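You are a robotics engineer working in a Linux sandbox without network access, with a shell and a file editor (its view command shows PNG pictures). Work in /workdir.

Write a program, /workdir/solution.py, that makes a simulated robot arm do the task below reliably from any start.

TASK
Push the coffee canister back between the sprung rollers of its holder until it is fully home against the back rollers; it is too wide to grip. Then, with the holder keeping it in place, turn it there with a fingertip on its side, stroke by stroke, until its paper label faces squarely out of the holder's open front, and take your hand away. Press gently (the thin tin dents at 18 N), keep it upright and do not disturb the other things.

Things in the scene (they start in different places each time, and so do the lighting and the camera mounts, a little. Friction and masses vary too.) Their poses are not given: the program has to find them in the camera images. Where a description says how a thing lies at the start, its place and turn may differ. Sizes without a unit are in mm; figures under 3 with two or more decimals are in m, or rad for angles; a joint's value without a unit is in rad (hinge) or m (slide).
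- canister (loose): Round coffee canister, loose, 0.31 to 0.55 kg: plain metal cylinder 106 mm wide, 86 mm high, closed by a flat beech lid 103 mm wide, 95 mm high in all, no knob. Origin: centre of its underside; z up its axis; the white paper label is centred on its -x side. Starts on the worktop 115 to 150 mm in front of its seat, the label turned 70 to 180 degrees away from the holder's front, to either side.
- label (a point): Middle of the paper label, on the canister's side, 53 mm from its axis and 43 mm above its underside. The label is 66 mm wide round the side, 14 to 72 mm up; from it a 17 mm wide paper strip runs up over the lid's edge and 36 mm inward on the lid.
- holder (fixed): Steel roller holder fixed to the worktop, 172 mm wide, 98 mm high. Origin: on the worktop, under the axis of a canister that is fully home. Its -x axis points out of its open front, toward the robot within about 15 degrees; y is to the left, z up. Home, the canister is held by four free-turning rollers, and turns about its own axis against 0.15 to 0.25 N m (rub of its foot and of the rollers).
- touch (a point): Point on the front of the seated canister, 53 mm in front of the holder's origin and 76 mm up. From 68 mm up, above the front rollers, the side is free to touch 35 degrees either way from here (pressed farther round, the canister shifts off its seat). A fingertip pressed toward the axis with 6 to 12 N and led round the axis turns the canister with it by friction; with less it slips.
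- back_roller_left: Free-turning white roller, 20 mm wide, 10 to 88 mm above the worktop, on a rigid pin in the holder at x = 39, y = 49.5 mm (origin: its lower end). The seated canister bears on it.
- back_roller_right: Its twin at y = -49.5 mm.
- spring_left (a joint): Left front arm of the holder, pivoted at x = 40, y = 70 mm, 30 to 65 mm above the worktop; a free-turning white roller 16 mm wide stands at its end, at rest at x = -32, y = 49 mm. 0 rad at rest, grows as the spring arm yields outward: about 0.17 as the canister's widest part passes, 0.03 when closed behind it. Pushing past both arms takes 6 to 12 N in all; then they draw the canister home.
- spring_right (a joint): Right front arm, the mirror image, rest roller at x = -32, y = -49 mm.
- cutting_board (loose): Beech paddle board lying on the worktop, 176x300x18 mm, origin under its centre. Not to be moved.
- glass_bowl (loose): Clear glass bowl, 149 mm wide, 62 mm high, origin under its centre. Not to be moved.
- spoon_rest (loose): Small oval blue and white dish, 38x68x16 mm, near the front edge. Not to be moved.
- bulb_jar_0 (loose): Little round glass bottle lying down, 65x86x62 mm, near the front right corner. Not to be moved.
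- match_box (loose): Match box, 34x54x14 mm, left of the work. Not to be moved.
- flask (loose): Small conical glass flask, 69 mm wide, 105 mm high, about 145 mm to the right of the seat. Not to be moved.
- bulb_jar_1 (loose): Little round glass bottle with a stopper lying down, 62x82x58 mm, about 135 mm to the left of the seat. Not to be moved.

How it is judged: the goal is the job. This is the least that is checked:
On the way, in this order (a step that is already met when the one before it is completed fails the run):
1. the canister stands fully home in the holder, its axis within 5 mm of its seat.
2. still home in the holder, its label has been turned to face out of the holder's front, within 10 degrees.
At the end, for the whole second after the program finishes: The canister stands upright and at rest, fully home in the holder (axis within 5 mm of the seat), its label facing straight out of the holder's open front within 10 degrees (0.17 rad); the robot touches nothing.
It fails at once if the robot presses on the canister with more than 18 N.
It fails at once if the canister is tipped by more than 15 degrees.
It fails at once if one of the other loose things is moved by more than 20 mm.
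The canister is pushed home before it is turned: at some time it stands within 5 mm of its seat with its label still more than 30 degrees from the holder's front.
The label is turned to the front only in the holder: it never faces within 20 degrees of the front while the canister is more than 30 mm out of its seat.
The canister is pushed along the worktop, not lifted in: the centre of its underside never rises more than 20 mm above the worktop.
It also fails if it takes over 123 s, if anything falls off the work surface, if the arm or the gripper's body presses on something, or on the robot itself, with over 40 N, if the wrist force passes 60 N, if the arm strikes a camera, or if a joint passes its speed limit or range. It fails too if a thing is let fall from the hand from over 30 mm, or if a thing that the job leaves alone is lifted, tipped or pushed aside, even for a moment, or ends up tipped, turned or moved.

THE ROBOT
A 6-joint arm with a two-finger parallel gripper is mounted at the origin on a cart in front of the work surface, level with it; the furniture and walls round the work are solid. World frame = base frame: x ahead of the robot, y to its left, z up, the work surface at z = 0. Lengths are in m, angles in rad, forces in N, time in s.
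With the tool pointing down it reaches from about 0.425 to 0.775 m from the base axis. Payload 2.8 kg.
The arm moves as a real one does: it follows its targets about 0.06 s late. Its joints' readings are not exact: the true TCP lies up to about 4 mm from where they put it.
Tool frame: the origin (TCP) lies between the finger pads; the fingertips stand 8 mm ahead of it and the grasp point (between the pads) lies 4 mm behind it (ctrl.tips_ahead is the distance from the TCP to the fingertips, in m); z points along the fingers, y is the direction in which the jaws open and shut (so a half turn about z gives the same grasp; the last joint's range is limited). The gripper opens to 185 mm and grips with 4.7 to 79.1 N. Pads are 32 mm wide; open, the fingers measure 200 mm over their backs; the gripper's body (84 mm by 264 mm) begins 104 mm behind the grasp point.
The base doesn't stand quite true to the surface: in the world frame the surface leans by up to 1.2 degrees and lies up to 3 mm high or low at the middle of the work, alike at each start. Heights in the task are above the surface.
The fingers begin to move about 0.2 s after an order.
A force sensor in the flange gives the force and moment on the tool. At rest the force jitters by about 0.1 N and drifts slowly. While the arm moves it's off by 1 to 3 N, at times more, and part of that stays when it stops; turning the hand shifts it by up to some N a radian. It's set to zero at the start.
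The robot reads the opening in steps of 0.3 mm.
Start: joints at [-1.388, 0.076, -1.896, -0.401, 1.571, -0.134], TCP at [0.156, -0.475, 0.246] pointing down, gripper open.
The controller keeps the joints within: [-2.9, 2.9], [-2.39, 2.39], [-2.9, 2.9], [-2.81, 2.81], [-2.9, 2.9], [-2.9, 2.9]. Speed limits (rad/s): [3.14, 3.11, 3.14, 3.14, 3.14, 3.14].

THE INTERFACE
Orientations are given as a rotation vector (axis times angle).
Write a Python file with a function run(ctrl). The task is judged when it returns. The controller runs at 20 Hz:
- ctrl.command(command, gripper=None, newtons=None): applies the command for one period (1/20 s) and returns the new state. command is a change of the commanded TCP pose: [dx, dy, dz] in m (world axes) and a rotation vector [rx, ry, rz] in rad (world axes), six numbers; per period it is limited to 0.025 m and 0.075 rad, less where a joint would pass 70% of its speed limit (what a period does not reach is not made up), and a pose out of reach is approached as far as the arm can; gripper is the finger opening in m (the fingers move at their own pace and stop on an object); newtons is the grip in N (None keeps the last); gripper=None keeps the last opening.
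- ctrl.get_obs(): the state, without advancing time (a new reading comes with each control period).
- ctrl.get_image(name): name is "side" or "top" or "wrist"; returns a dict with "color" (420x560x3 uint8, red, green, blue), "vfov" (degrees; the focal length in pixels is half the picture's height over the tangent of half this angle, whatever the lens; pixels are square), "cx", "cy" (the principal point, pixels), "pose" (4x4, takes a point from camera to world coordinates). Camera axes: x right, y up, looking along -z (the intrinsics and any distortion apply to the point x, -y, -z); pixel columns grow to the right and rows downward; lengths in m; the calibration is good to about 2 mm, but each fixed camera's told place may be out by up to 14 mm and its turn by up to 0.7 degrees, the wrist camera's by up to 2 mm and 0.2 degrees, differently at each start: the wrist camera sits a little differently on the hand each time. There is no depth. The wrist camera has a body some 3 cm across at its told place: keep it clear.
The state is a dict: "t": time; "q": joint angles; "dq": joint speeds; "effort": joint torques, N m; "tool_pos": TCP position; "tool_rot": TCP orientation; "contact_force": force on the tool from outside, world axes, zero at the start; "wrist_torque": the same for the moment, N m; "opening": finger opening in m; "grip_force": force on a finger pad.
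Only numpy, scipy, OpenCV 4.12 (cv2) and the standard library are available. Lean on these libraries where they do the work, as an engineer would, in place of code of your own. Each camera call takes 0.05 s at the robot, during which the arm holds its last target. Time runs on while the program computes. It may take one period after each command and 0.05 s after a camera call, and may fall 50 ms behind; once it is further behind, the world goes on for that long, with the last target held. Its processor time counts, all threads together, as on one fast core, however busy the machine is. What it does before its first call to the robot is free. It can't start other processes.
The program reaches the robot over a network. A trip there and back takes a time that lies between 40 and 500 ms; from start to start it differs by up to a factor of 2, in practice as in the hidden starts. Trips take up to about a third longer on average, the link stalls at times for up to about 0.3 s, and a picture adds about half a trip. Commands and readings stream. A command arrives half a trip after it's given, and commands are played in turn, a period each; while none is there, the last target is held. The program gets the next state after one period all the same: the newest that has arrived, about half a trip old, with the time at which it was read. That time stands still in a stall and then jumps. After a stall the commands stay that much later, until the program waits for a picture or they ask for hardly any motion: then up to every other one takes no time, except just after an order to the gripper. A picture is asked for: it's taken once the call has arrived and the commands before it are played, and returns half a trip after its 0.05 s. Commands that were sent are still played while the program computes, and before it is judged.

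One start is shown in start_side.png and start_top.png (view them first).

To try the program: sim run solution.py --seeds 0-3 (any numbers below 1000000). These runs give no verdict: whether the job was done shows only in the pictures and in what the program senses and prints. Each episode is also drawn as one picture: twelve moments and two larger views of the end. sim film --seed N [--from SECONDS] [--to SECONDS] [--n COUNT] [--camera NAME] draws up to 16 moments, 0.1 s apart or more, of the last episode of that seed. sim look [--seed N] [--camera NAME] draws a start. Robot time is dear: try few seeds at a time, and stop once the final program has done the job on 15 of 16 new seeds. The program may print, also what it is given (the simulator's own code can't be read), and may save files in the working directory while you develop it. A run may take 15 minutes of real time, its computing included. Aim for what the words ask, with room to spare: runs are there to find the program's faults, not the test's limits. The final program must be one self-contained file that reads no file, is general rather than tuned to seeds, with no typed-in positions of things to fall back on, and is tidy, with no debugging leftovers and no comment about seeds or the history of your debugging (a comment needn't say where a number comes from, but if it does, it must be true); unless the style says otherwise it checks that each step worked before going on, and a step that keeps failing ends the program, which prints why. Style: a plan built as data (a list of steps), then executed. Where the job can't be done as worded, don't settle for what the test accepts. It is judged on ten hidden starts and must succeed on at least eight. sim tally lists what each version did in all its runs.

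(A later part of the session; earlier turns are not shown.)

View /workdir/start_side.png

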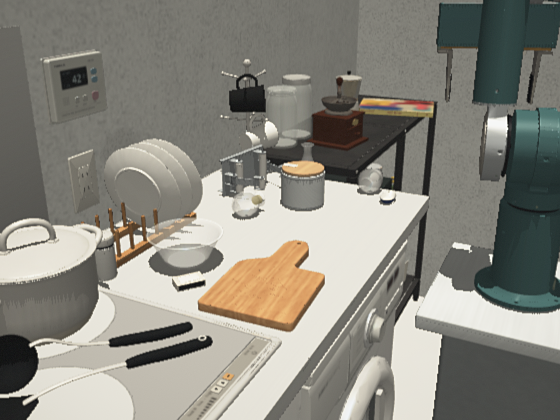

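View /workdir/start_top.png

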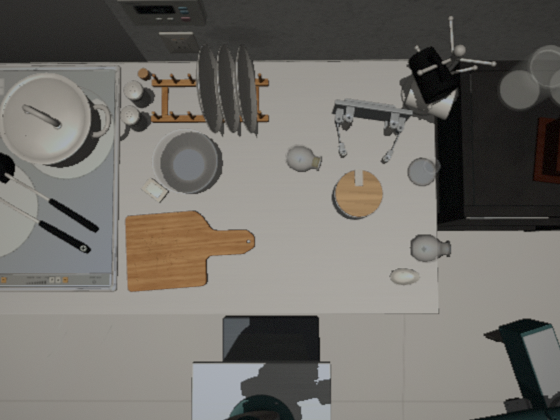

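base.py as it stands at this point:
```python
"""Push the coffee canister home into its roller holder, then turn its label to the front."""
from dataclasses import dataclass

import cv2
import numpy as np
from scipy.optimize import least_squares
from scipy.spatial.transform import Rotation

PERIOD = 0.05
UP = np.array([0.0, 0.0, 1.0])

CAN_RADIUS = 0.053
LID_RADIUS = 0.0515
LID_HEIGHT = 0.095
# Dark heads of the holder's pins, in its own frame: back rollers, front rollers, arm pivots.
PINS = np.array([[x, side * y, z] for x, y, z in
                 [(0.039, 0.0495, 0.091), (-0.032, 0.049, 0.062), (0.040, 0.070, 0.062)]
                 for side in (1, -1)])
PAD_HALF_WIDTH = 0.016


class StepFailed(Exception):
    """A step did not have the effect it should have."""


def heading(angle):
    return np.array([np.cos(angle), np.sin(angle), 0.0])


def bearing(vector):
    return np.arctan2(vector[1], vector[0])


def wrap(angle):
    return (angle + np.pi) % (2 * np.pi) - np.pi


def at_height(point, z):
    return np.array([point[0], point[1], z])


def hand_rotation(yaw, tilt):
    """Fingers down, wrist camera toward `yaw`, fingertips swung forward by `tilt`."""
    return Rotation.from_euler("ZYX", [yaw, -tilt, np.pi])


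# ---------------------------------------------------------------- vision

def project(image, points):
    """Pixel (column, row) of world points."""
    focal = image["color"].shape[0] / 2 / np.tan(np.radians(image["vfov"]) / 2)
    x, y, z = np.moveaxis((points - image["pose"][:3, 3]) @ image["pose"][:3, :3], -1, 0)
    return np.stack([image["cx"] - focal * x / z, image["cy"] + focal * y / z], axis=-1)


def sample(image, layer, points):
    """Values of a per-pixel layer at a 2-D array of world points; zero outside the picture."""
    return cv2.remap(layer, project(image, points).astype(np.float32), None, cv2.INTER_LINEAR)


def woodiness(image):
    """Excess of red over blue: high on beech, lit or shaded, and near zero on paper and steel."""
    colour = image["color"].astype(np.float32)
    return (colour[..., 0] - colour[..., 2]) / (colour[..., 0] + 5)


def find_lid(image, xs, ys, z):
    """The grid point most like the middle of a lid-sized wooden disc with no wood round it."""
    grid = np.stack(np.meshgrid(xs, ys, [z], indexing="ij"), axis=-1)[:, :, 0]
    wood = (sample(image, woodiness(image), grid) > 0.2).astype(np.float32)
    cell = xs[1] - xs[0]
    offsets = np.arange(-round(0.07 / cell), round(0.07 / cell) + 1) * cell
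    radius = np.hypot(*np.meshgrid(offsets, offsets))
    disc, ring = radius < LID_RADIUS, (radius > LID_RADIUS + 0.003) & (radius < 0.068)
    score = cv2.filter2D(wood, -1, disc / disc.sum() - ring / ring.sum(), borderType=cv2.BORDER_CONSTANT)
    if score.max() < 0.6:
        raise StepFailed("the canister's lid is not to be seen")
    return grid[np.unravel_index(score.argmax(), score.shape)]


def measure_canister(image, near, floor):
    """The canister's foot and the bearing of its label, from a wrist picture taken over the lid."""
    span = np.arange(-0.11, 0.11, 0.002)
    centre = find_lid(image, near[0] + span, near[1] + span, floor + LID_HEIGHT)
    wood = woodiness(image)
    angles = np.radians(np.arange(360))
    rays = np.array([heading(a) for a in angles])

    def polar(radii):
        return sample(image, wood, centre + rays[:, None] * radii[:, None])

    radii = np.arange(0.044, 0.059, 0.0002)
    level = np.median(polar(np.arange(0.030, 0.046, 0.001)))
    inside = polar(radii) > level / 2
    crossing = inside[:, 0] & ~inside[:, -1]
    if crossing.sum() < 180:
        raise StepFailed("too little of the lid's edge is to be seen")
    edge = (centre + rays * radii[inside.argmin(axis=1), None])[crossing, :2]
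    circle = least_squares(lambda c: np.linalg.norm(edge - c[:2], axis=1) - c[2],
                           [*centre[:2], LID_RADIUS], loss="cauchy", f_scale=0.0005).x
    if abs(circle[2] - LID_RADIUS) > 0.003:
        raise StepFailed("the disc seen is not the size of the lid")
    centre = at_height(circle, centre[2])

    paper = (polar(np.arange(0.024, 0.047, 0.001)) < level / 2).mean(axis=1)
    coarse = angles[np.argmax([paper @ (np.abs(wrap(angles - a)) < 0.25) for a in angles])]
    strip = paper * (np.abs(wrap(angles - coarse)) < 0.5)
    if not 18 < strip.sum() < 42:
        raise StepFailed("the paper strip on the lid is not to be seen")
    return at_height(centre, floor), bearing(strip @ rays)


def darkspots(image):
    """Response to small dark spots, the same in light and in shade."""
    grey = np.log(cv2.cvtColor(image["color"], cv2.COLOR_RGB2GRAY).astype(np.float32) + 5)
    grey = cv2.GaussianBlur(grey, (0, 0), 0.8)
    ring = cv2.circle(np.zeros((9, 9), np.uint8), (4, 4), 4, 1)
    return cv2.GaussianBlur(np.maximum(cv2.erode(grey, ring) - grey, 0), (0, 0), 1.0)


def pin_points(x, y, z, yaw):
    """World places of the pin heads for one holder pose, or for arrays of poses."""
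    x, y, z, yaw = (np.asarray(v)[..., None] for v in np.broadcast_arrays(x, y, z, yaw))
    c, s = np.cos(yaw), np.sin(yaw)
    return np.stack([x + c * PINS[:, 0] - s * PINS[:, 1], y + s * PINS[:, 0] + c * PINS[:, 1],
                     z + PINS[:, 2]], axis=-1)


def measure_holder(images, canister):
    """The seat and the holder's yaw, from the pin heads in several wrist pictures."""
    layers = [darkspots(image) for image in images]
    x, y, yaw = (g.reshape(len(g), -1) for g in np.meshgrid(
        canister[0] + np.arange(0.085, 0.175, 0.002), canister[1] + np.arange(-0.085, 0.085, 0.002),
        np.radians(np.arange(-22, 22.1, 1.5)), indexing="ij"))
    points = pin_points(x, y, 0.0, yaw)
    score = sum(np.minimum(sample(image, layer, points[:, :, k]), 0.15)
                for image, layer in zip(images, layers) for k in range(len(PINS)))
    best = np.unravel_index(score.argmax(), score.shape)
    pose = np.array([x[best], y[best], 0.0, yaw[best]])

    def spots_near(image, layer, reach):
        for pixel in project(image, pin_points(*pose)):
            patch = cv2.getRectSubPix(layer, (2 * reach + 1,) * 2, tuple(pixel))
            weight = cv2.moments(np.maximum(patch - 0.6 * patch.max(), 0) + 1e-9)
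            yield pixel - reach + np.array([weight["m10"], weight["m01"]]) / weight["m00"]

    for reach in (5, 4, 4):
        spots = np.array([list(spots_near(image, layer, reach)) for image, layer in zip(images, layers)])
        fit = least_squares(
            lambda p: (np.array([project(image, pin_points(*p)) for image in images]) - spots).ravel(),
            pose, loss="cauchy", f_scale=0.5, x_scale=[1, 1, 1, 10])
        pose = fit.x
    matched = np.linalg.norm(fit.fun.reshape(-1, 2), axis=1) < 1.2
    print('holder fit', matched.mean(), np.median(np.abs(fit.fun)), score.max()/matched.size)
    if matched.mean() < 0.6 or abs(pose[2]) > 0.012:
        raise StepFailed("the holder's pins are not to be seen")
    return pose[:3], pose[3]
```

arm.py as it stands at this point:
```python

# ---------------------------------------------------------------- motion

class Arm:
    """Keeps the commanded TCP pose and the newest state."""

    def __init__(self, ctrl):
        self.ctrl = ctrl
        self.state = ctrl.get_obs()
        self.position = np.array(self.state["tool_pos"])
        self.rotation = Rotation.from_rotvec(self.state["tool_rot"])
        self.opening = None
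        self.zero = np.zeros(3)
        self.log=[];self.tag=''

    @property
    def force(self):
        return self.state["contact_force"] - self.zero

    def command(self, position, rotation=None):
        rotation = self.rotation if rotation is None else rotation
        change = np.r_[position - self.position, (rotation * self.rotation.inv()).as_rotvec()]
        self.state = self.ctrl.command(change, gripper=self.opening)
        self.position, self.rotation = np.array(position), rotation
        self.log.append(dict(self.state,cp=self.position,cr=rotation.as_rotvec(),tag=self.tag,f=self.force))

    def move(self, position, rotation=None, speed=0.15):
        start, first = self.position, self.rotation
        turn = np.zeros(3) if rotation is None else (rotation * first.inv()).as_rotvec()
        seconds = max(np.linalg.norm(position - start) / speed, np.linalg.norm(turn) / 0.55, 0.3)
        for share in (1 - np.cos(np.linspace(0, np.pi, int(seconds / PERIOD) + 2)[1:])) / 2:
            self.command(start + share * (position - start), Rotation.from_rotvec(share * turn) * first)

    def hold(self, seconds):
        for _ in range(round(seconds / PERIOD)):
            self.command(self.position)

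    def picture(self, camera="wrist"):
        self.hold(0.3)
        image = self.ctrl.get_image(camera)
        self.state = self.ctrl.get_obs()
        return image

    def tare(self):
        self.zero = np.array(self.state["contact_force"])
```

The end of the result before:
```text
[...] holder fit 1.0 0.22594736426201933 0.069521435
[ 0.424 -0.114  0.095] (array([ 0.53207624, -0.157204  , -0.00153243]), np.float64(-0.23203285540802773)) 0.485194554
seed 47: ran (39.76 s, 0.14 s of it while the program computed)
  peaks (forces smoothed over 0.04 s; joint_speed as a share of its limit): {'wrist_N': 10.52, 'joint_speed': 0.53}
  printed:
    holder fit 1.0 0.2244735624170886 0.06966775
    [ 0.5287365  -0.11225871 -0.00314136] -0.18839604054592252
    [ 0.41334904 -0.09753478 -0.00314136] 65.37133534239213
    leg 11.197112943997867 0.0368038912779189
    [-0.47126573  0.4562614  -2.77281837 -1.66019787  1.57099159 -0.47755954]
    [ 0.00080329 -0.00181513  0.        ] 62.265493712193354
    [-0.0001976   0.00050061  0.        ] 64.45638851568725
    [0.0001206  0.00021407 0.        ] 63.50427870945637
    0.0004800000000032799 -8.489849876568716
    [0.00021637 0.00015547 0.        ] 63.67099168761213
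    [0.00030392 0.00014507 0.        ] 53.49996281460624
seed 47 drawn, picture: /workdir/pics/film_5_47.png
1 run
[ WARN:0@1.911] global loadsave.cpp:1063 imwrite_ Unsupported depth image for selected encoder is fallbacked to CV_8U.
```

```bash
cd /workdir; python3 -c "import matplotlib; print(matplotlib.__version__)"; cat > t5.py <<'E'
from base import *
import glob,pickle,os
f=max(glob.glob('data/p2_*'),key=os.path.getmtime)
ims,log,seat,yaw=pickle.load(open(f,'rb'));M=Rotation.from_euler('z',yaw).as_matrix()
np.set_printoptions(suppress=True,precision=2,linewidth=200)
for i,l in enumerate(log):
    if l['tag'] in('leg1','leg2','touch','hold','slide','out') and i%5==0: print(l['tag'],round(l['t'],2),(l['cp']-seat)@M*1e3,(l['tool_pos']-l['cp'])@M*1e3,l['f']@M)
cv2.imwrite('a.png',np.vstack([np.hstack([i['color'] for i in ims[k]]) for k in (slice(1,4),slice(5,8),slice(8,11))])[...,::-1])
E
python3 t5.py
```

View /workdir/a.png

```text
leg1 8.96 [-185.05  -20.79   45.  ] [-1.7  -1.11  0.73] [ 0.06 -0.34 -0.01]
leg1 9.22 [-177.89  -19.38   45.  ] [-9.31 -2.16  0.29] [-0.78 -0.74 -0.06]
leg1 9.47 [-167.27  -17.28   45.  ] [-12.38  -2.86   0.12] [-0.08 -0.08 -0.14]
leg1 9.72 [-156.03  -15.05   45.  ] [-11.89  -2.84   0.65] [-1.3  -0.42 -0.27]
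leg1 9.97 [-147.19  -13.3    45.  ] [-9.42 -2.47  0.99] [-2.07 -1.21 -1.48]
leg1 10.2 [-143.12  -12.49   45.  ] [-4.32 -1.68  1.84] [-1.06 -0.37 -1.65]
leg1 10.44 [-147.41  -13.34   45.  ] [4.93 0.07 1.87] [-1.65 -0.36  1.4 ]
leg1 10.72 [-149.29   -9.43   45.  ] [ 4.67 -3.15  1.12] [0.02 0.23 1.06]
leg1 10.97 [-150.22   -0.     45.  ] [  1.37 -11.27   0.36] [ 0.22 -1.08  0.13]
leg1 11.18 [-150.22   -0.     45.  ] [ 0.27 -2.31  0.16] [-1.07 -0.27 -0.88]
leg2 11.82 [-149.74   -0.     45.  ] [-0.58 -0.22  0.2 ] [ 0.24  0.1  -0.03]
leg2 12.04 [-147.81    0.     45.  ] [-2.3  -0.15  0.58] [ 0.03 -0.1   0.38]
leg2 12.32 [-144.46    0.     45.  ] [-4.97  0.09  0.55] [-0.18  0.11  0.34]
leg2 12.58 [-139.84    0.     45.  ] [-4.76 -0.41  1.3 ] [-0.5   0.59  0.69]
leg2 12.82 [-134.1    0.    45. ] [-5.84 -0.55  1.83] [-0.95  1.19 -0.68]
leg2 13.03 [-127.47   -0.     45.  ] [-7.79 -0.49  1.45] [-4.9   2.55  5.68]
leg2 13.32 [-120.2    0.    45. ] [-8.38 -0.3   0.81] [-8.47  0.82  7.31]
leg2 13.58 [-112.54    0.     45.  ] [-8.41 -0.4   0.88] [-6.39  1.2   6.11]
leg2 13.81 [-104.81    0.     45.  ] [-9.13 -0.42  0.95] [-5.02  1.18  4.86]
leg2 14.03 [-97.27  -0.    45.  ] [-9.38 -0.48  0.97] [-3.57  1.31  3.94]
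leg2 14.31 [-90.22   0.    45.  ] [-8.56 -0.48  0.79] [-1.91  0.69  1.36]
leg2 14.56 [-83.92  -0.    45.  ] [-7.71 -0.53  0.81] [ 0.12  0.44 -0.38]
leg2 14.82 [-78.6   0.   45. ] [-7.87 -0.51  0.78] [-0.58  0.71  0.7 ]
leg2 15.07 [-74.47   0.    45.  ] [-6.34 -0.48  0.78] [0.01 0.72 0.58]
leg2 15.32 [-71.68  -0.    45.  ] [-4.3  -0.47  0.78] [-0.35  0.81  0.3 ]
leg2 15.55 [-70.34   0.    45.  ] [-2.52 -0.47  0.78] [-0.14  0.52  0.5 ]
leg2 15.82 [-70.22   0.    45.  ] [-0.36 -0.47  0.78] [-0.25  0.37  0.35]
touch 18.55 [-75.36   0.    79.79] [-0.01 -0.45  0.79] [ 0.31  0.33 -0.  ]
touch 18.78 [-75.16   0.    79.79] [-0.05 -0.49  0.85] [ 0.53 -0.21  0.21]
touch 19.05 [-74.96   0.    79.79] [ 0.19 -0.58  1.08] [0.43 0.27 0.33]
touch 19.3 [-74.76   0.    79.79] [ 0.35 -0.65  1.27] [-0.24  0.06  0.18]
touch 19.55 [-74.56   0.    79.79] [ 0.35 -0.69  1.25] [-0.   -0.03 -0.08]
touch 19.78 [-74.36   0.    79.79] [ 0.03 -0.66  0.84] [0.37 0.32 0.15]
touch 20.05 [-74.16   0.    79.79] [-0.06 -0.68  0.69] [ 0.35  0.3  -0.27]
touch 20.29 [-73.96   0.    79.79] [-0.12 -0.71  0.64] [ 0.77  0.04 -0.01]
touch 20.55 [-73.76   0.    79.79] [-0.13 -0.76  0.59] [0.48 0.13 0.1 ]
touch 20.8 [-73.56   0.    79.79] [-0.15 -0.79  0.56] [ 0.52 -0.08  0.03]
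touch 21.04 [-73.36   0.    79.79] [-0.16 -0.82  0.54] [ 0.4   0.02 -0.02]
touch 21.3 [-73.16   0.    79.79] [-0.16 -0.6   0.51] [ 0.18 -0.17  0.17]
touch 21.55 [-72.96   0.    79.79] [-0.16 -0.35  0.49] [-0.05  0.02  0.35]
touch 21.8 [-72.76   0.    79.79] [-0.17 -0.33  0.47] [ 0.45 -0.46 -0.25]
touch 22.04 [-72.56   0.    79.79] [-0.18 -0.34  0.45] [ 0.07 -0.34 -0.12]
touch 22.3 [-72.36   0.    79.79] [-0.18 -0.34  0.44] [ 0.32 -0.13 -0.21]
touch 22.55 [-72.16   0.    79.79] [-0.04 -0.35  0.79] [-0.34 -0.25  0.11]
touch 22.78 [-71.96   0.    79.79] [-0.09 -0.35  0.76] [-0.73 -0.01  0.19]
touch 23.05 [-71.76   0.    79.79] [-0.11 -0.33  0.72] [-1.   -0.44  0.09]
touch 23.29 [-71.56   0.    79.79] [-0.11 -0.32  0.68] [-1.7  -0.45  0.25]
touch 23.55 [-71.36   0.    79.79] [-0.15 -0.4   0.65] [-1.74 -0.19  0.34]
touch 23.78 [-71.16   0.    79.79] [-0.18 -0.41  0.63] [-1.93 -0.18  0.35]
touch 24.0 [-70.96   0.    79.79] [-0.17 -0.43  0.81] [-2.42  0.04  0.33]
touch 24.28 [-70.76   0.    79.79] [-0.17 -0.44  0.78] [-2.82  0.04  0.44]
touch 24.55 [-70.56   0.    79.79] [-0.19 -0.44  0.74] [-4.3   0.08  0.98]
touch 24.79 [-70.36   0.    79.79] [-0.25 -0.43  0.7 ] [-5.6   0.2   1.63]
touch 25.03 [-70.16   0.    79.79] [-0.36 -0.47  0.64] [-6.45  0.4   2.14]
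hold 25.28 [-70.     0.    79.79] [-0.42 -0.48  0.59] [-7.39  0.46  3.39]
hold 25.54 [-70.     0.    79.79] [-0.32 -0.49  0.53] [-8.77  0.59  4.14]
hold 25.79 [-70.     0.    79.79] [-0.32 -0.49  0.53] [-8.69  0.82  4.32]
hold 26.05 [-70.     0.    79.79] [-0.31 -0.49  0.53] [-8.72  0.52  4.08]
hold 26.3 [-70.     0.    79.79] [-0.32 -0.49  0.52] [-8.68  0.57  4.01]
hold 26.3 [-70.     0.    79.79] [-0.32 -0.49  0.52] [-8.68  0.57  4.01]
hold 26.8 [-70.     0.    79.79] [-0.32 -0.49  0.53] [-8.75  0.72  4.06]
hold 27.04 [-70.     0.    79.79] [-0.32 -0.49  0.52] [-8.45  0.55  4.17]
slide 27.65 [-70.     0.4   79.79] [-0.32 -0.89  0.53] [-8.71  0.34  4.44]
slide 27.89 [-70.     0.8   79.79] [-0.34 -1.2   0.53] [-8.46 -0.09  3.9 ]
slide 28.15 [-70.     1.2   79.79] [-0.36 -1.47  0.52] [-8.08 -1.4   3.98]
slide 28.38 [-70.     1.6   79.79] [-0.39 -1.73  0.51] [-8.17 -2.27  4.1 ]
slide 28.64 [-70.     2.    79.79] [-0.38 -1.7   0.52] [-8.1  -2.41  3.82]
slide 28.89 [-70.     2.4   79.79] [-0.38 -1.72  0.51] [-7.88 -2.19  3.63]
slide 29.12 [-70.     2.8   79.79] [-0.38 -1.76  0.51] [-7.86 -2.24  3.79]
slide 29.39 [-70.     3.2   79.79] [-0.38 -1.77  0.51] [-7.98 -2.51  3.64]
slide 29.63 [-70.     3.6   79.79] [-0.37 -1.6   0.51] [-7.99 -2.83  4.05]
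slide 29.9 [-70.     4.    79.79] [-0.37 -1.62  0.52] [-7.99 -2.35  4.39]
slide 30.15 [-70.     4.4   79.79] [-0.36 -1.56  0.52] [-7.47 -2.51  4.15]
slide 30.39 [-70.     4.8   79.79] [-0.36 -1.5   0.51] [-7.54 -2.73  4.73]
slide 30.62 [-70.     5.2   79.79] [-0.37 -1.58  0.51] [-6.98 -2.25  4.28]
slide 30.86 [-70.     5.6   79.79] [-0.36 -1.59  0.51] [-6.77 -2.51  4.15]
slide 31.14 [-70.     6.    79.79] [-0.36 -1.5   0.51] [-5.93 -2.09  3.55]
slide 31.4 [-70.     6.4   79.79] [-0.35 -1.41  0.51] [-5.74 -2.35  3.49]
slide 31.63 [-70.     6.8   79.79] [-0.35 -1.42  0.51] [-5.52 -2.26  3.01]
slide 31.9 [-70.     7.2   79.79] [-0.36 -1.41  0.51] [-5.02 -2.21  2.87]
slide 32.15 [-70.     7.6   79.79] [-0.36 -1.36  0.5 ] [-4.49 -2.    2.65]
slide 32.39 [-70.     8.    79.79] [-0.34 -1.29  0.51] [-3.92 -1.72  2.2 ]
slide 32.63 [-70.     8.4   79.79] [-0.18 -1.19  0.59] [-5.02 -1.52  1.99]
slide 32.9 [-70.     8.8   79.79] [-0.18 -1.22  0.59] [-4.48 -1.78  1.8 ]
slide 33.15 [-70.     9.2   79.79] [-0.18 -1.15  0.59] [-4.03 -1.75  2.01]
slide 33.4 [-70.     9.6   79.79] [-0.1  -1.03  0.7 ] [-4.45 -1.65  1.21]
slide 33.65 [-70.     9.6   79.79] [ 0.05 -0.54  0.89] [-4.4  -1.31 -0.09]
slide 33.89 [-70.     9.6   79.79] [ 0.09 -0.48  0.96] [-4.43 -1.44 -0.21]
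slide 34.15 [-70.     9.6   79.79] [ 0.09 -0.48  0.95] [-4.67 -1.28 -0.37]
slide 34.76 [-70.     9.6   79.79] [ 0.1  -0.48  0.96] [-4.59 -1.56 -0.71]
out 35.36 [-70.08   9.6   79.79] [ 0.17 -0.48  0.95] [-4.38 -1.35 -0.61]
out 35.61 [-70.55   9.6   79.79] [ 0.64 -0.48  0.95] [-4.64 -1.26 -0.67]
out 35.84 [-71.37   9.6   79.79] [ 1.67 -0.5   1.24] [-5.28 -0.14 -1.99]
out 36.1 [-72.43   9.6   79.79] [ 3.11 -0.55  1.76] [-7.09  0.13 -3.57]
out 36.33 [-73.57   9.6   79.79] [ 4.14 -0.52  2.3 ] [-4.67 -0.07 -3.61]
out 36.61 [-74.63   9.6   79.79] [ 3.71 -0.26  2.72] [ 0.4  -0.58 -0.75]
out 36.86 [-75.46   9.6   79.79] [1.93 0.2  1.48] [ 1.06 -0.81  0.48]
out 37.11 [-75.92   9.6   79.79] [0.92 0.26 0.95] [ 0.89 -0.46  0.27]
out 37.36 [-76.     9.6   79.79] [ 0.32 -0.33  0.82] [ 0.43 -0.07  0.09]
out 37.61 [-76.     9.6   79.79] [ 0.17 -0.46  0.79] [ 0.51 -0.44  0.07]
out 37.86 [-76.     9.6   79.79] [ 0.18 -0.47  0.79] [ 0.56 -0.01  0.  ]
out 38.1 [-76.     9.6   79.79] [ 0.18 -0.47  0.79] [ 0.58 -0.15 -0.21]
Traceback (most recent call last):
  File "<string>", line 1, in <module>
    import matplotlib; print(matplotlib.__version__)
    ^^^^^^^^^^^^^^^^^
ModuleNotFoundError: No module named 'matplotlib'
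```

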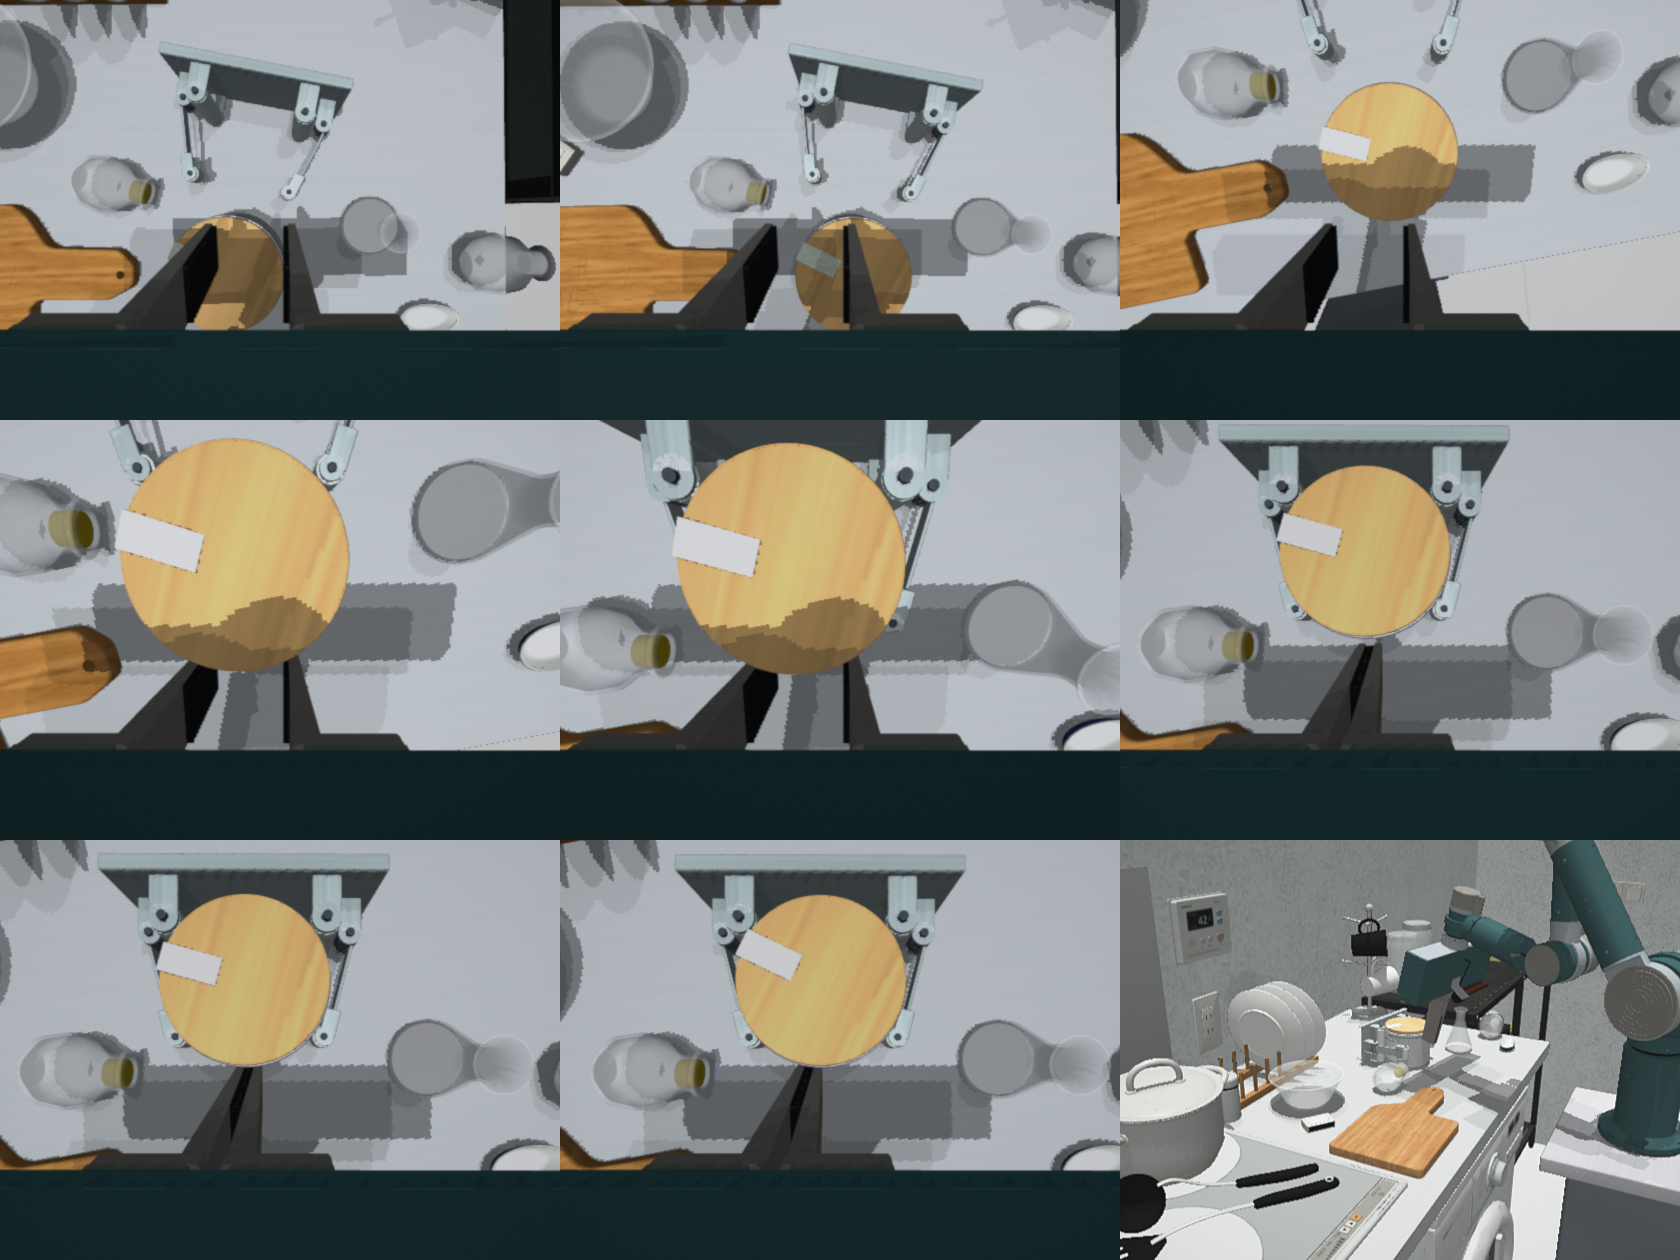

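```bash
cd /workdir; python3 - <<'E'
s=open('base.py').read()
s=s.replace("    print('holder fit', matched.mean(), np.median(np.abs(fit.fun)), score.max()/matched.size)\n","")
s=s.replace("from dataclasses import dataclass\n","from collections import namedtuple\n")
s=s.replace("PAD_HALF_WIDTH = 0.016\n",'''PAD_HALF_WIDTH = 0.016
TIP_HALF_THICKNESS = 0.003   # of the shut fingertips

HOVER_HEIGHT = 0.14
GATE = 0.078                 # the canister is lined up this far in front of its seat
PUSH_OPENING = 0.044         # the two fingers form a fork that centres the canister
PUSH_HEIGHT = 0.044
PUSH_TILT = 0.08
PUSH_LIMIT = 15.0
HOME_TOLERANCE = 0.003

TOUCH_HEIGHT = 0.076
TURN_TILT = 0.25
TURN_FORCE = 8.0
TURN_LIMIT = 14.0
STROKE_ARC = np.radians(62)
STROKE_SPEED = 0.005
LABEL_TOLERANCE = np.radians(3)

ADMITTANCE = 9e-6            # m per period for each N of force error
TIME_BUDGET = 116.0
''')
s+='''
# ---------------------------------------------------------------- motion

class Arm:
    """Keeps the commanded TCP pose, the newest state and the force sensor's zero."""

    def __init__(self, ctrl):
        self.ctrl = ctrl
        self.state = ctrl.get_obs()
        self.fresh = True
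        self.position = np.array(self.state["tool_pos"])
        self.rotation = Rotation.from_rotvec(self.state["tool_rot"])
        self.opening = None
        self.zero = np.zeros(3)

    @property
    def force(self):
        return self.state["contact_force"] - self.zero

    def command(self, position, rotation=None):
        rotation = self.rotation if rotation is None else rotation
        change = np.r_[position - self.position, (rotation * self.rotation.inv()).as_rotvec()]
        state = self.ctrl.command(change, gripper=self.opening)
        self.fresh = state["t"] > self.state["t"]
        self.state, self.position, self.rotation = state, np.array(position), rotation

    def move(self, position, rotation=None, speed=0.15):
        """A smooth straight move through free space, at the mean speed given."""
        start, first = self.position, self.rotation
        turn = np.zeros(3) if rotation is None else (rotation * first.inv()).as_rotvec()
        seconds = max(np.linalg.norm(position - start) / speed, np.linalg.norm(turn) / 0.55, 0.3)
        for share in eased(seconds, seconds / 2):
            self.command(start + share * (position - start), Rotation.from_rotvec(share * turn) * first)

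    def settle(self):
        """Wait until the readings show the arm at rest at its target."""
        still = 0
        for _ in range(round(4 / PERIOD)):
            self.command(self.position)
            near = np.linalg.norm(self.state["tool_pos"] - self.position) < 0.004
            still = still + self.fresh if near and np.abs(self.state["dq"]).max() < 0.02 else 0
            if still == 4:
                return
        raise StepFailed("the arm does not come to rest at its target")

    def tare(self):
        self.settle()
        readings = []
        for _ in range(4):
            self.command(self.position)
            readings.append(self.state["contact_force"])
        self.zero = np.mean(readings, axis=0)

    def picture(self):
        self.settle()
        return self.ctrl.get_image("wrist")

    def give(self, axis, wanted=0.0):
        """The shift along `axis` that brings the force felt along it nearer to `wanted`."""
        return self.fresh * ADMITTANCE * (self.force @ axis - wanted)

    def press(self, outward, reach):
        """Creep against a surface with the given outward normal until it pushes back with TURN_FORCE."""
        start = self.position
        while self.force @ outward < TURN_FORCE - 1.5:
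            if (start - self.position) @ outward > reach:
                raise StepFailed("the fingers did not meet the canister")
            loaded = self.force @ outward > 2
            self.command(self.position + self.give(outward, TURN_FORCE) * outward + loaded * self.give(UP) * UP)


def eased(seconds, ramp):
    """Shares of a path, one per period, with the speed rising and falling over `ramp` seconds."""
    times = np.arange(PERIOD / 2, seconds, PERIOD)
    speeds = np.minimum(np.minimum(times, seconds - times), ramp)
    return np.cumsum(speeds) / speeds.sum()


# ---------------------------------------------------------------- the job

class Job:
    """What is known of the scene, and the actions and checks that the plan is made of."""

    def __init__(self, ctrl):
        self.arm = Arm(ctrl)
        self.canister = self.label = self.seat = self.yaw = None
        self.surveys = 0
        self.skin = 0.0      # how far outside the canister, as seen, the fingertip last felt its side

    def offset(self):
        """The canister's place in the holder's frame."""
        return Rotation.from_euler("z", -self.yaw).apply(self.canister - self.seat)

    def label_error(self):
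        """The turn that would bring the label to the front."""
        return wrap(self.yaw + np.pi - self.label)

    def look(self, near):
        self.canister, self.label = measure_canister(self.arm.picture(), near, self.seat[2])

    def hand_pose(self, edge, yaw, tilt):
        """The TCP pose that puts the front edge of the fingertips at `edge`."""
        rotation = hand_rotation(yaw, tilt)
        return edge - rotation.apply([PAD_HALF_WIDTH, 0, self.arm.ctrl.tips_ahead]), rotation

    def fork_pose(self, canister, yaw, tilt, gap):
        """The TCP pose with both fingers `gap` short of pushing a canister that stands at `canister`."""
        behind = np.sqrt(CAN_RADIUS ** 2 - (PUSH_OPENING / 2) ** 2) + gap
        return self.hand_pose(canister - behind * heading(yaw) + PUSH_HEIGHT * UP, yaw, tilt)

    def touch_pose(self, angle, gap):
        """The TCP pose with the shut fingertips `gap` off the side, `angle` round from the front."""
        side = TIP_HALF_THICKNESS * np.clip(angle / 0.06, -1, 1) * heading(self.yaw - np.pi / 2)
        edge = self.seat - (CAN_RADIUS + gap) * heading(self.yaw + angle) + side + TOUCH_HEIGHT * UP
        return self.hand_pose(edge, self.yaw, TURN_TILT)

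    def shove(self, target, speed):
        """Push in a straight line, giving way sideways and upward while the load is high."""
        arm, start = self.arm, self.arm.position
        ahead = heading(bearing(target - start))
        left, drift = np.cross(UP, ahead), np.zeros(3)
        arm.tare()
        for share in eased(np.linalg.norm(target - start) / speed + 0.5, 0.5):
            if np.linalg.norm(arm.force) > PUSH_LIMIT:
                arm.move(arm.position - 0.012 * ahead, speed=0.04)
                self.look(self.canister)
                raise StepFailed("the canister takes too much force to push")
            if arm.force @ ahead < -3:
                drift += arm.give(left) * left + arm.give(UP) * UP
            arm.command(start + share * (target - start) + drift)

    def spot_canister(self):
        self.canister = find_lid(self.arm.ctrl.get_image("top"), np.arange(0.25, 0.85, 0.002),
                                 np.arange(-0.6, 0.6, 0.002), LID_HEIGHT)

    def survey_holder(self):
        """Two views from over the canister; each new try looks from a little higher up."""
        self.arm.opening = PUSH_OPENING
        above = at_height(self.canister, 0.17 + 0.015 * self.surveys)
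        self.surveys += 1
        images = []
        for side in (-0.045, 0.015):
            self.arm.move(above + [0.02, side, 0], hand_rotation(0, 0.25), speed=0.2)
            images.append(self.arm.picture())
        self.seat, self.yaw = measure_holder(images, self.canister)

    def survey_canister(self):
        position, rotation = self.fork_pose(self.canister, self.yaw, 0, 0.008)
        self.arm.move(at_height(position, HOVER_HEIGHT), rotation)
        self.look(self.canister)

    def line_up(self):
        """Push the canister onto the holder's centre line, just short of the front rollers."""
        arm = self.arm
        gate = self.seat + max(-GATE, self.offset()[0] + 0.006) * heading(self.yaw)
        yaw = self.yaw + np.clip(wrap(bearing(gate - self.canister) - self.yaw) / 2, -0.25, 0.25)
        position, rotation = self.fork_pose(self.canister, yaw, 0, 0.008)
        arm.move(at_height(position, arm.position[2]), rotation)
        arm.move(position, speed=0.08)
        arm.move(self.fork_pose(self.canister, yaw, 0, 0.002)[0])
        self.shove(self.fork_pose(gate, yaw, 0, 0)[0], speed=0.025)
        arm.move(self.fork_pose(gate, yaw, 0, 0.008)[0])
        self.look(gate)

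    def push_home(self):
        """Push past the sprung rollers, and press on gently if they do not draw the canister right in."""
        self.arm.move(*self.fork_pose(self.canister, self.yaw, PUSH_TILT, 0.007))
        self.shove(self.fork_pose(self.seat, self.yaw, PUSH_TILT, 0.006)[0], speed=0.014)
        self.look(self.seat)
        if self.not_home():
            self.arm.press(-heading(self.yaw), reach=0.012)
            self.arm.move(self.fork_pose(self.seat, self.yaw, PUSH_TILT, 0.008)[0], speed=0.01)
            self.look(self.seat)

    def ready_fingertip(self):
        arm = self.arm
        arm.move(self.fork_pose(self.seat, self.yaw, PUSH_TILT, 0.022)[0])
        arm.opening = 0.0
        arm.move(*self.touch_pose(0, 0.014), speed=0.03)
        self.look(self.seat)

    def stroke(self):
        """Press on the side, lead the fingertip round the axis, let go and look."""
        arm, error = self.arm, self.label_error()
        arc = error / np.ceil(abs(error) / STROKE_ARC)
        seconds = abs(arc) * CAN_RADIUS / STROKE_SPEED + 0.5
        angle = -arc / 2
        arm.move(self.touch_pose(angle, 0.014)[0], speed=0.06)
        arm.move(self.touch_pose(angle, self.skin + 0.004)[0], speed=0.02)
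        arm.tare()
        try:
            outward = -heading(self.yaw + angle)
            arm.press(outward, reach=0.01)
            shift = arm.position - self.touch_pose(angle, 0)[0]
            gap, lift = shift @ outward, shift[2]
            self.skin = gap
            for angle in arc * (eased(seconds, 0.5) - 0.5):
                if np.linalg.norm(arm.force) > TURN_LIMIT:
                    break
                gap += arm.give(-heading(self.yaw + angle), TURN_FORCE)
                lift = np.clip(lift + arm.give(UP), -0.004, 0.004)
                arm.command(self.touch_pose(angle, gap)[0] + lift * UP)
        finally:
            arm.move(arm.position - 0.014 * heading(self.yaw + angle), speed=0.02)
        self.look(self.seat)

    def withdraw(self):
        self.arm.move(self.touch_pose(0, 0.03)[0], speed=0.06)
        self.arm.move(at_height(self.arm.position, HOVER_HEIGHT))
        self.look(self.seat)

    # Each check returns what is wrong, or None.

    def not_lined_up(self):
        if abs(self.offset()[1]) > 0.005:
            return f"the canister is {1000 * abs(self.offset()[1]):.0f} mm off the holder's centre line"

    def not_home(self):
        if np.linalg.norm(self.offset()) > HOME_TOLERANCE:
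            return f"the canister is {1000 * np.linalg.norm(self.offset()):.0f} mm from its seat"

    def not_shut(self):
        if self.arm.state["opening"] > 0.003:
            return "the fingers are not shut"

    def not_facing(self):
        if abs(self.label_error()) > LABEL_TOLERANCE:
            return f"the label is {np.degrees(abs(self.label_error())):.0f} degrees from the front"

    def not_done(self):
        return self.not_home() or self.not_facing()


Step = namedtuple("Step", "name action check tries")

PLAN = [
    Step("find the canister", Job.spot_canister, None, 2),
    Step("locate the holder", Job.survey_holder, None, 3),
    Step("locate the canister", Job.survey_canister, None, 2),
    Step("line the canister up", Job.line_up, Job.not_lined_up, 2),
    Step("push it home", Job.push_home, Job.not_home, 3),
    Step("ready the fingertip", Job.ready_fingertip, Job.not_shut, 2),
    Step("turn the label to the front", Job.stroke, Job.not_facing, 8),
    Step("take the hand away", Job.withdraw, Job.not_done, 1),
]


def execute(step, job):
    """Repeat a step until its check passes. Returns what is still wrong, or None."""
    for _ in range(step.tries):
        try:
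            step.action(job)
            fault = step.check(job) if step.check else None
        except StepFailed as failure:
            fault = str(failure)
        if fault is None:
            return None
    return fault


def run(ctrl):
    job = Job(ctrl)
    for step in PLAN:
        fault = execute(step, job)
        if fault:
            print(f"Stopped: could not {step.name}: {fault}.")
            return
    print(f"Done: {1000 * np.linalg.norm(job.offset()):.1f} mm from the seat, "
          f"label {np.degrees(job.label_error()):.1f} degrees from the front.")
'''
open('solution.py','w').write(s)
E
cat > tail.py <<'E'

# ---- instrumentation
import pickle,sys
LOG=[];IMS=[];EV=[]
_cmd=Arm.command
def _c(self,*a,**k):
    _cmd(self,*a,**k); f=sys._getframe(1); n=f.f_code.co_name
    LOG.append(dict(self.state,cp=self.position,f=self.force,tag=n,loc={k:float(f.f_locals[k]) for k in('angle','gap','lift') if k in f.f_locals}))
Arm.command=_c
_pic=Arm.picture
def _p(self):
    IMS.append(_pic(self));return IMS[-1]
Arm.picture=_p
JOB=[]
def _wrap(st):
    def act(job):
        JOB[:]=[job];n=len(LOG);err=''
        try: st.action(job)
        except StepFailed as e: err=str(e);raise
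        finally:
            L=LOG[n:];s='%5.1f %-14s'%(job.arm.state['t'],st.action.__name__)
            if job.label is not None: s+=' off %s lab %.1f'%((job.offset()[:2]*1e3).round(1),np.degrees(job.label_error()))
            elif job.seat is not None: s+=' seat %s yaw %.1f'%(job.seat.round(4),np.degrees(job.yaw))
            F=np.array([l['f'] for l in L if l['tag'] in('shove','stroke','press')])
            if len(F): s+=' Fmax %.1f Fz %.1f..%.1f'%(np.linalg.norm(F,axis=1).max(),F[:,2].min(),F[:,2].max())
            S=[l for l in L if l['tag']=='stroke']
            if S:
                N=np.array([-l['f']@heading(job.yaw+l['loc']['angle']) for l in S]);s+=' N %.1f..%.1f arc %.0f skin %.1f'%(N.min(),N.max(),np.degrees(S[-1]['loc']['angle']-S[0]['loc']['angle']),job.skin*1e3)
            if L and st.action.__name__ in('line_up','push_home'): s+=' q3 %.2f'%min(l['q'][2] for l in L)
            print(s,err)
    return st._replace(action=act)
PLAN=[_wrap(s) for s in PLAN]
_run=run
def run(ctrl):
    try: _run(ctrl)
    finally:
        j=JOB[0];n='data/r_%d.pkl'%int(j.seat[0]*1e6 if j.seat is not None else j.canister[0]*1e6);print(n);pickle.dump((IMS,LOG,j.seat,j.yaw),open(n,'wb'))
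E
cat > plot.py <<'E'
import sys,pickle,numpy as np,cv2
def heading(a): return np.array([np.cos(a),np.sin(a),0])
rows=[]
for f in sys.argv[1:]:
    ims,L,seat,yaw=pickle.load(open(f,'rb'));W=1900;H=330;img=np.full((H,W,3),255,'u1')
    k0=next(i for i,l in enumerate(L) if l['tag']=='shove');L=L[k0:]
    Y=lambda v:int(H-90-v*14)
    for v in range(-6,18,2): cv2.line(img,(0,Y(v)),(W,Y(v)),(160,)*3 if v in(0,8) else (230,)*3);cv2.putText(img,str(v),(0,Y(v)),0,.4,(0,0,0))
    a=0;D=[]
    for l in L:
        a=l['loc'].get('angle',a if l['tag']!='press' else np.arcsin(np.clip(-(l['cp']-seat)@heading(yaw+np.pi/2)/.056,-1,1)))
        o=-heading(yaw+a);t=heading(yaw+a-np.pi/2)
        D.append([l['f']@o,l['f']@t,l['f'][2],l['loc'].get('gap',np.nan)*3e3,l['loc'].get('lift',np.nan)*3e3])
    D=np.array(D)
    for j,c in enumerate([(0,0,255),(0,160,0),(255,0,0),(0,0,0),(200,0,200)]):
        for i in range(1,len(D)):
            if np.isfinite(D[i-1:i+1,j]).all(): cv2.line(img,(int((i-1)*W/len(D)),Y(D[i-1,j])),(int(i*W/len(D)),Y(D[i,j])),c,1,cv2.LINE_AA)
    cv2.putText(img,f+' red N, green T, blue Fz, black gap*3, magenta lift*3',(40,14),0,.5,(0,0,0));rows.append(img)
cv2.imwrite('a.png',np.vstack(rows))
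E
cat solution.py tail.py > dev.py; sim run dev.py --seeds 0-2 | tee out.txt; python3 plot.py $(grep -o 'data/r_.*pkl' out.txt)
```

View /workdir/a.png

```text
seed 0: ran (90.39 s, 0.08 s of it while the program computed)
  peaks (forces smoothed over 0.04 s; joint_speed as a share of its limit): {'wrist_N': 19.01, 'joint_speed': 0.42}
  printed:
      0.0 spot_canister  
      4.1 survey_holder  seat [ 0.5317 -0.157  -0.0021] yaw -13.4 
      5.6 survey_canister off [-121.3   16.7] lab 130.7 
     11.7 line_up        off [-79.4  -1.5] lab 133.7 Fmax 2.6 Fz -1.2..1.8 q3 -2.74 
     19.6 push_home      off [-0.1  0.3] lab 133.2 Fmax 9.0 Fz -3.0..5.2 q3 -2.68 
     21.6 ready_fingertip off [-0.1  0.4] lab 133.7 
     32.5 stroke         off [0.1 0.3] lab 131.4 Fmax 14.2 Fz -0.5..3.8 N 6.4..13.3 arc 5 skin -2.6 
     40.9 stroke         off [0.1 0.2] lab 128.5 Fmax 14.1 Fz -0.4..6.0 N 6.4..13.1 arc 5 skin -2.9 
     49.1 stroke         off [0.1 0.3] lab 125.4 Fmax 14.9 Fz -0.6..3.6 N 6.5..14.1 arc 5 skin -2.7 
     57.1 stroke         off [0.1 0.3] lab 122.8 Fmax 14.4 Fz -0.8..5.9 N 6.7..12.9 arc 5 skin -2.8 
     64.7 stroke         off [0.2 0.2] lab 120.7 Fmax 14.2 Fz -0.5..5.2 N 6.1..13.1 arc 5 skin -3.1 
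     72.4 stroke         off [0.2 0.2] lab 118.6 Fmax 14.5 Fz -0.6..4.1 N 6.1..13.7 arc 5 skin -3.0 
     80.8 stroke         off [0.2 0.2] lab 115.1 Fmax 14.5 Fz -0.5..5.8 N 6.6..12.9 arc 6 skin -3.0 
     88.7 stroke         off [0.2 0.2] lab 113.1 Fmax 14.8 Fz -0.5..4.8 N 5.9..13.7 arc 5 skin -3.0 
    Stopped: could not turn the label to the front: the label is 113 degrees from the front.
    data/r_531736.pkl
seed 1: ran (87.77 s, 0.05 s of it while the program computed)
  peaks (forces smoothed over 0.04 s; joint_speed as a share of its limit): {'wrist_N': 20.38, 'joint_speed': 0.48}
  printed:
      0.0 spot_canister  
      4.2 survey_holder  seat [ 0.5603 -0.0799 -0.0022] yaw 13.5 
      5.8 survey_canister off [-138.9   -2.8] lab -160.7 
     12.5 line_up        off [-79.3   0.1] lab -160.6 Fmax 2.4 Fz -0.3..1.9 q3 -2.67 
     20.3 push_home      off [ 0.4 -0.3] lab -160.4 Fmax 11.4 Fz -3.3..6.4 q3 -2.58 
     22.4 ready_fingertip off [ 0.6 -0.2] lab -160.5 
     42.6 stroke         off [ 0.9 -0.6] lab -96.1 Fmax 10.1 Fz -3.9..5.2 N 4.4..9.3 arc -53 skin -2.1 
     60.4 stroke         off [ 0.8 -0.5] lab -39.3 Fmax 10.2 Fz -4.9..4.1 N 5.1..9.6 arc -48 skin -2.2 
     76.5 stroke         off [ 0.8 -0.5] lab 6.4 Fmax 11.6 Fz -1.8..6.2 N 5.6..9.6 arc -39 skin -2.6 
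     84.2 stroke         off [ 0.6 -0.2] lab 2.0 Fmax 15.2 Fz -0.6..8.5 N 6.5..12.1 arc 3 skin -3.2 
     86.0 withdraw       off [ 0.4 -0.5] lab 2.0 
    Done: 0.6 mm from the seat, label 2.0 degrees from the front.
    data/r_560292.pkl
seed 2: ran (89.23 s)
  peaks (forces smoothed over 0.04 s; joint_speed as a share of its limit): {'wrist_N': 16.16, 'joint_speed': 0.45}
  printed:
      0.0 spot_canister  
      4.5 survey_holder  seat [ 0.5572 -0.1448 -0.0042] yaw 10.5 
      6.2 survey_canister off [-127.5   -3.4] lab 159.6 
     12.7 line_up        off [-79.9  -1.7] lab 162.6 Fmax 2.4 Fz -0.4..1.8 q3 -2.57 
     21.0 push_home      off [0.1 0.8] lab 161.6 Fmax 9.5 Fz -2.4..6.0 q3 -2.52 
     23.4 ready_fingertip off [0.6 0.8] lab 162.1 
     43.4 stroke         off [0.4 0.9] lab 100.9 Fmax 11.4 Fz -4.8..7.6 N 3.3..9.6 arc 54 skin -3.2 
     60.8 stroke         off [0.4 0.9] lab 44.0 Fmax 12.3 Fz -5.4..8.9 N 3.3..9.3 arc 50 skin -3.3 
     76.8 stroke         off [0.5 0.8] lab -3.8 Fmax 10.8 Fz -4.3..6.3 N 4.7..9.8 arc 44 skin -3.0 
     85.3 stroke         off [0.7 0.7] lab 0.2 Fmax 14.6 Fz -0.5..5.2 N 6.3..13.2 arc -4 skin -3.3 
     87.3 withdraw       off [0.6 0.3] lab 0.1 
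    Done: 0.7 mm from the seat, label 0.1 degrees from the front.
    data/r_557233.pkl
seed 0 drawn, picture: /workdir/pics/film_8_0.png
seed 1 drawn, picture: /workdir/pics/film_8_1.png
seed 2 drawn, picture: /workdir/pics/film_8_2.png
3 run
```

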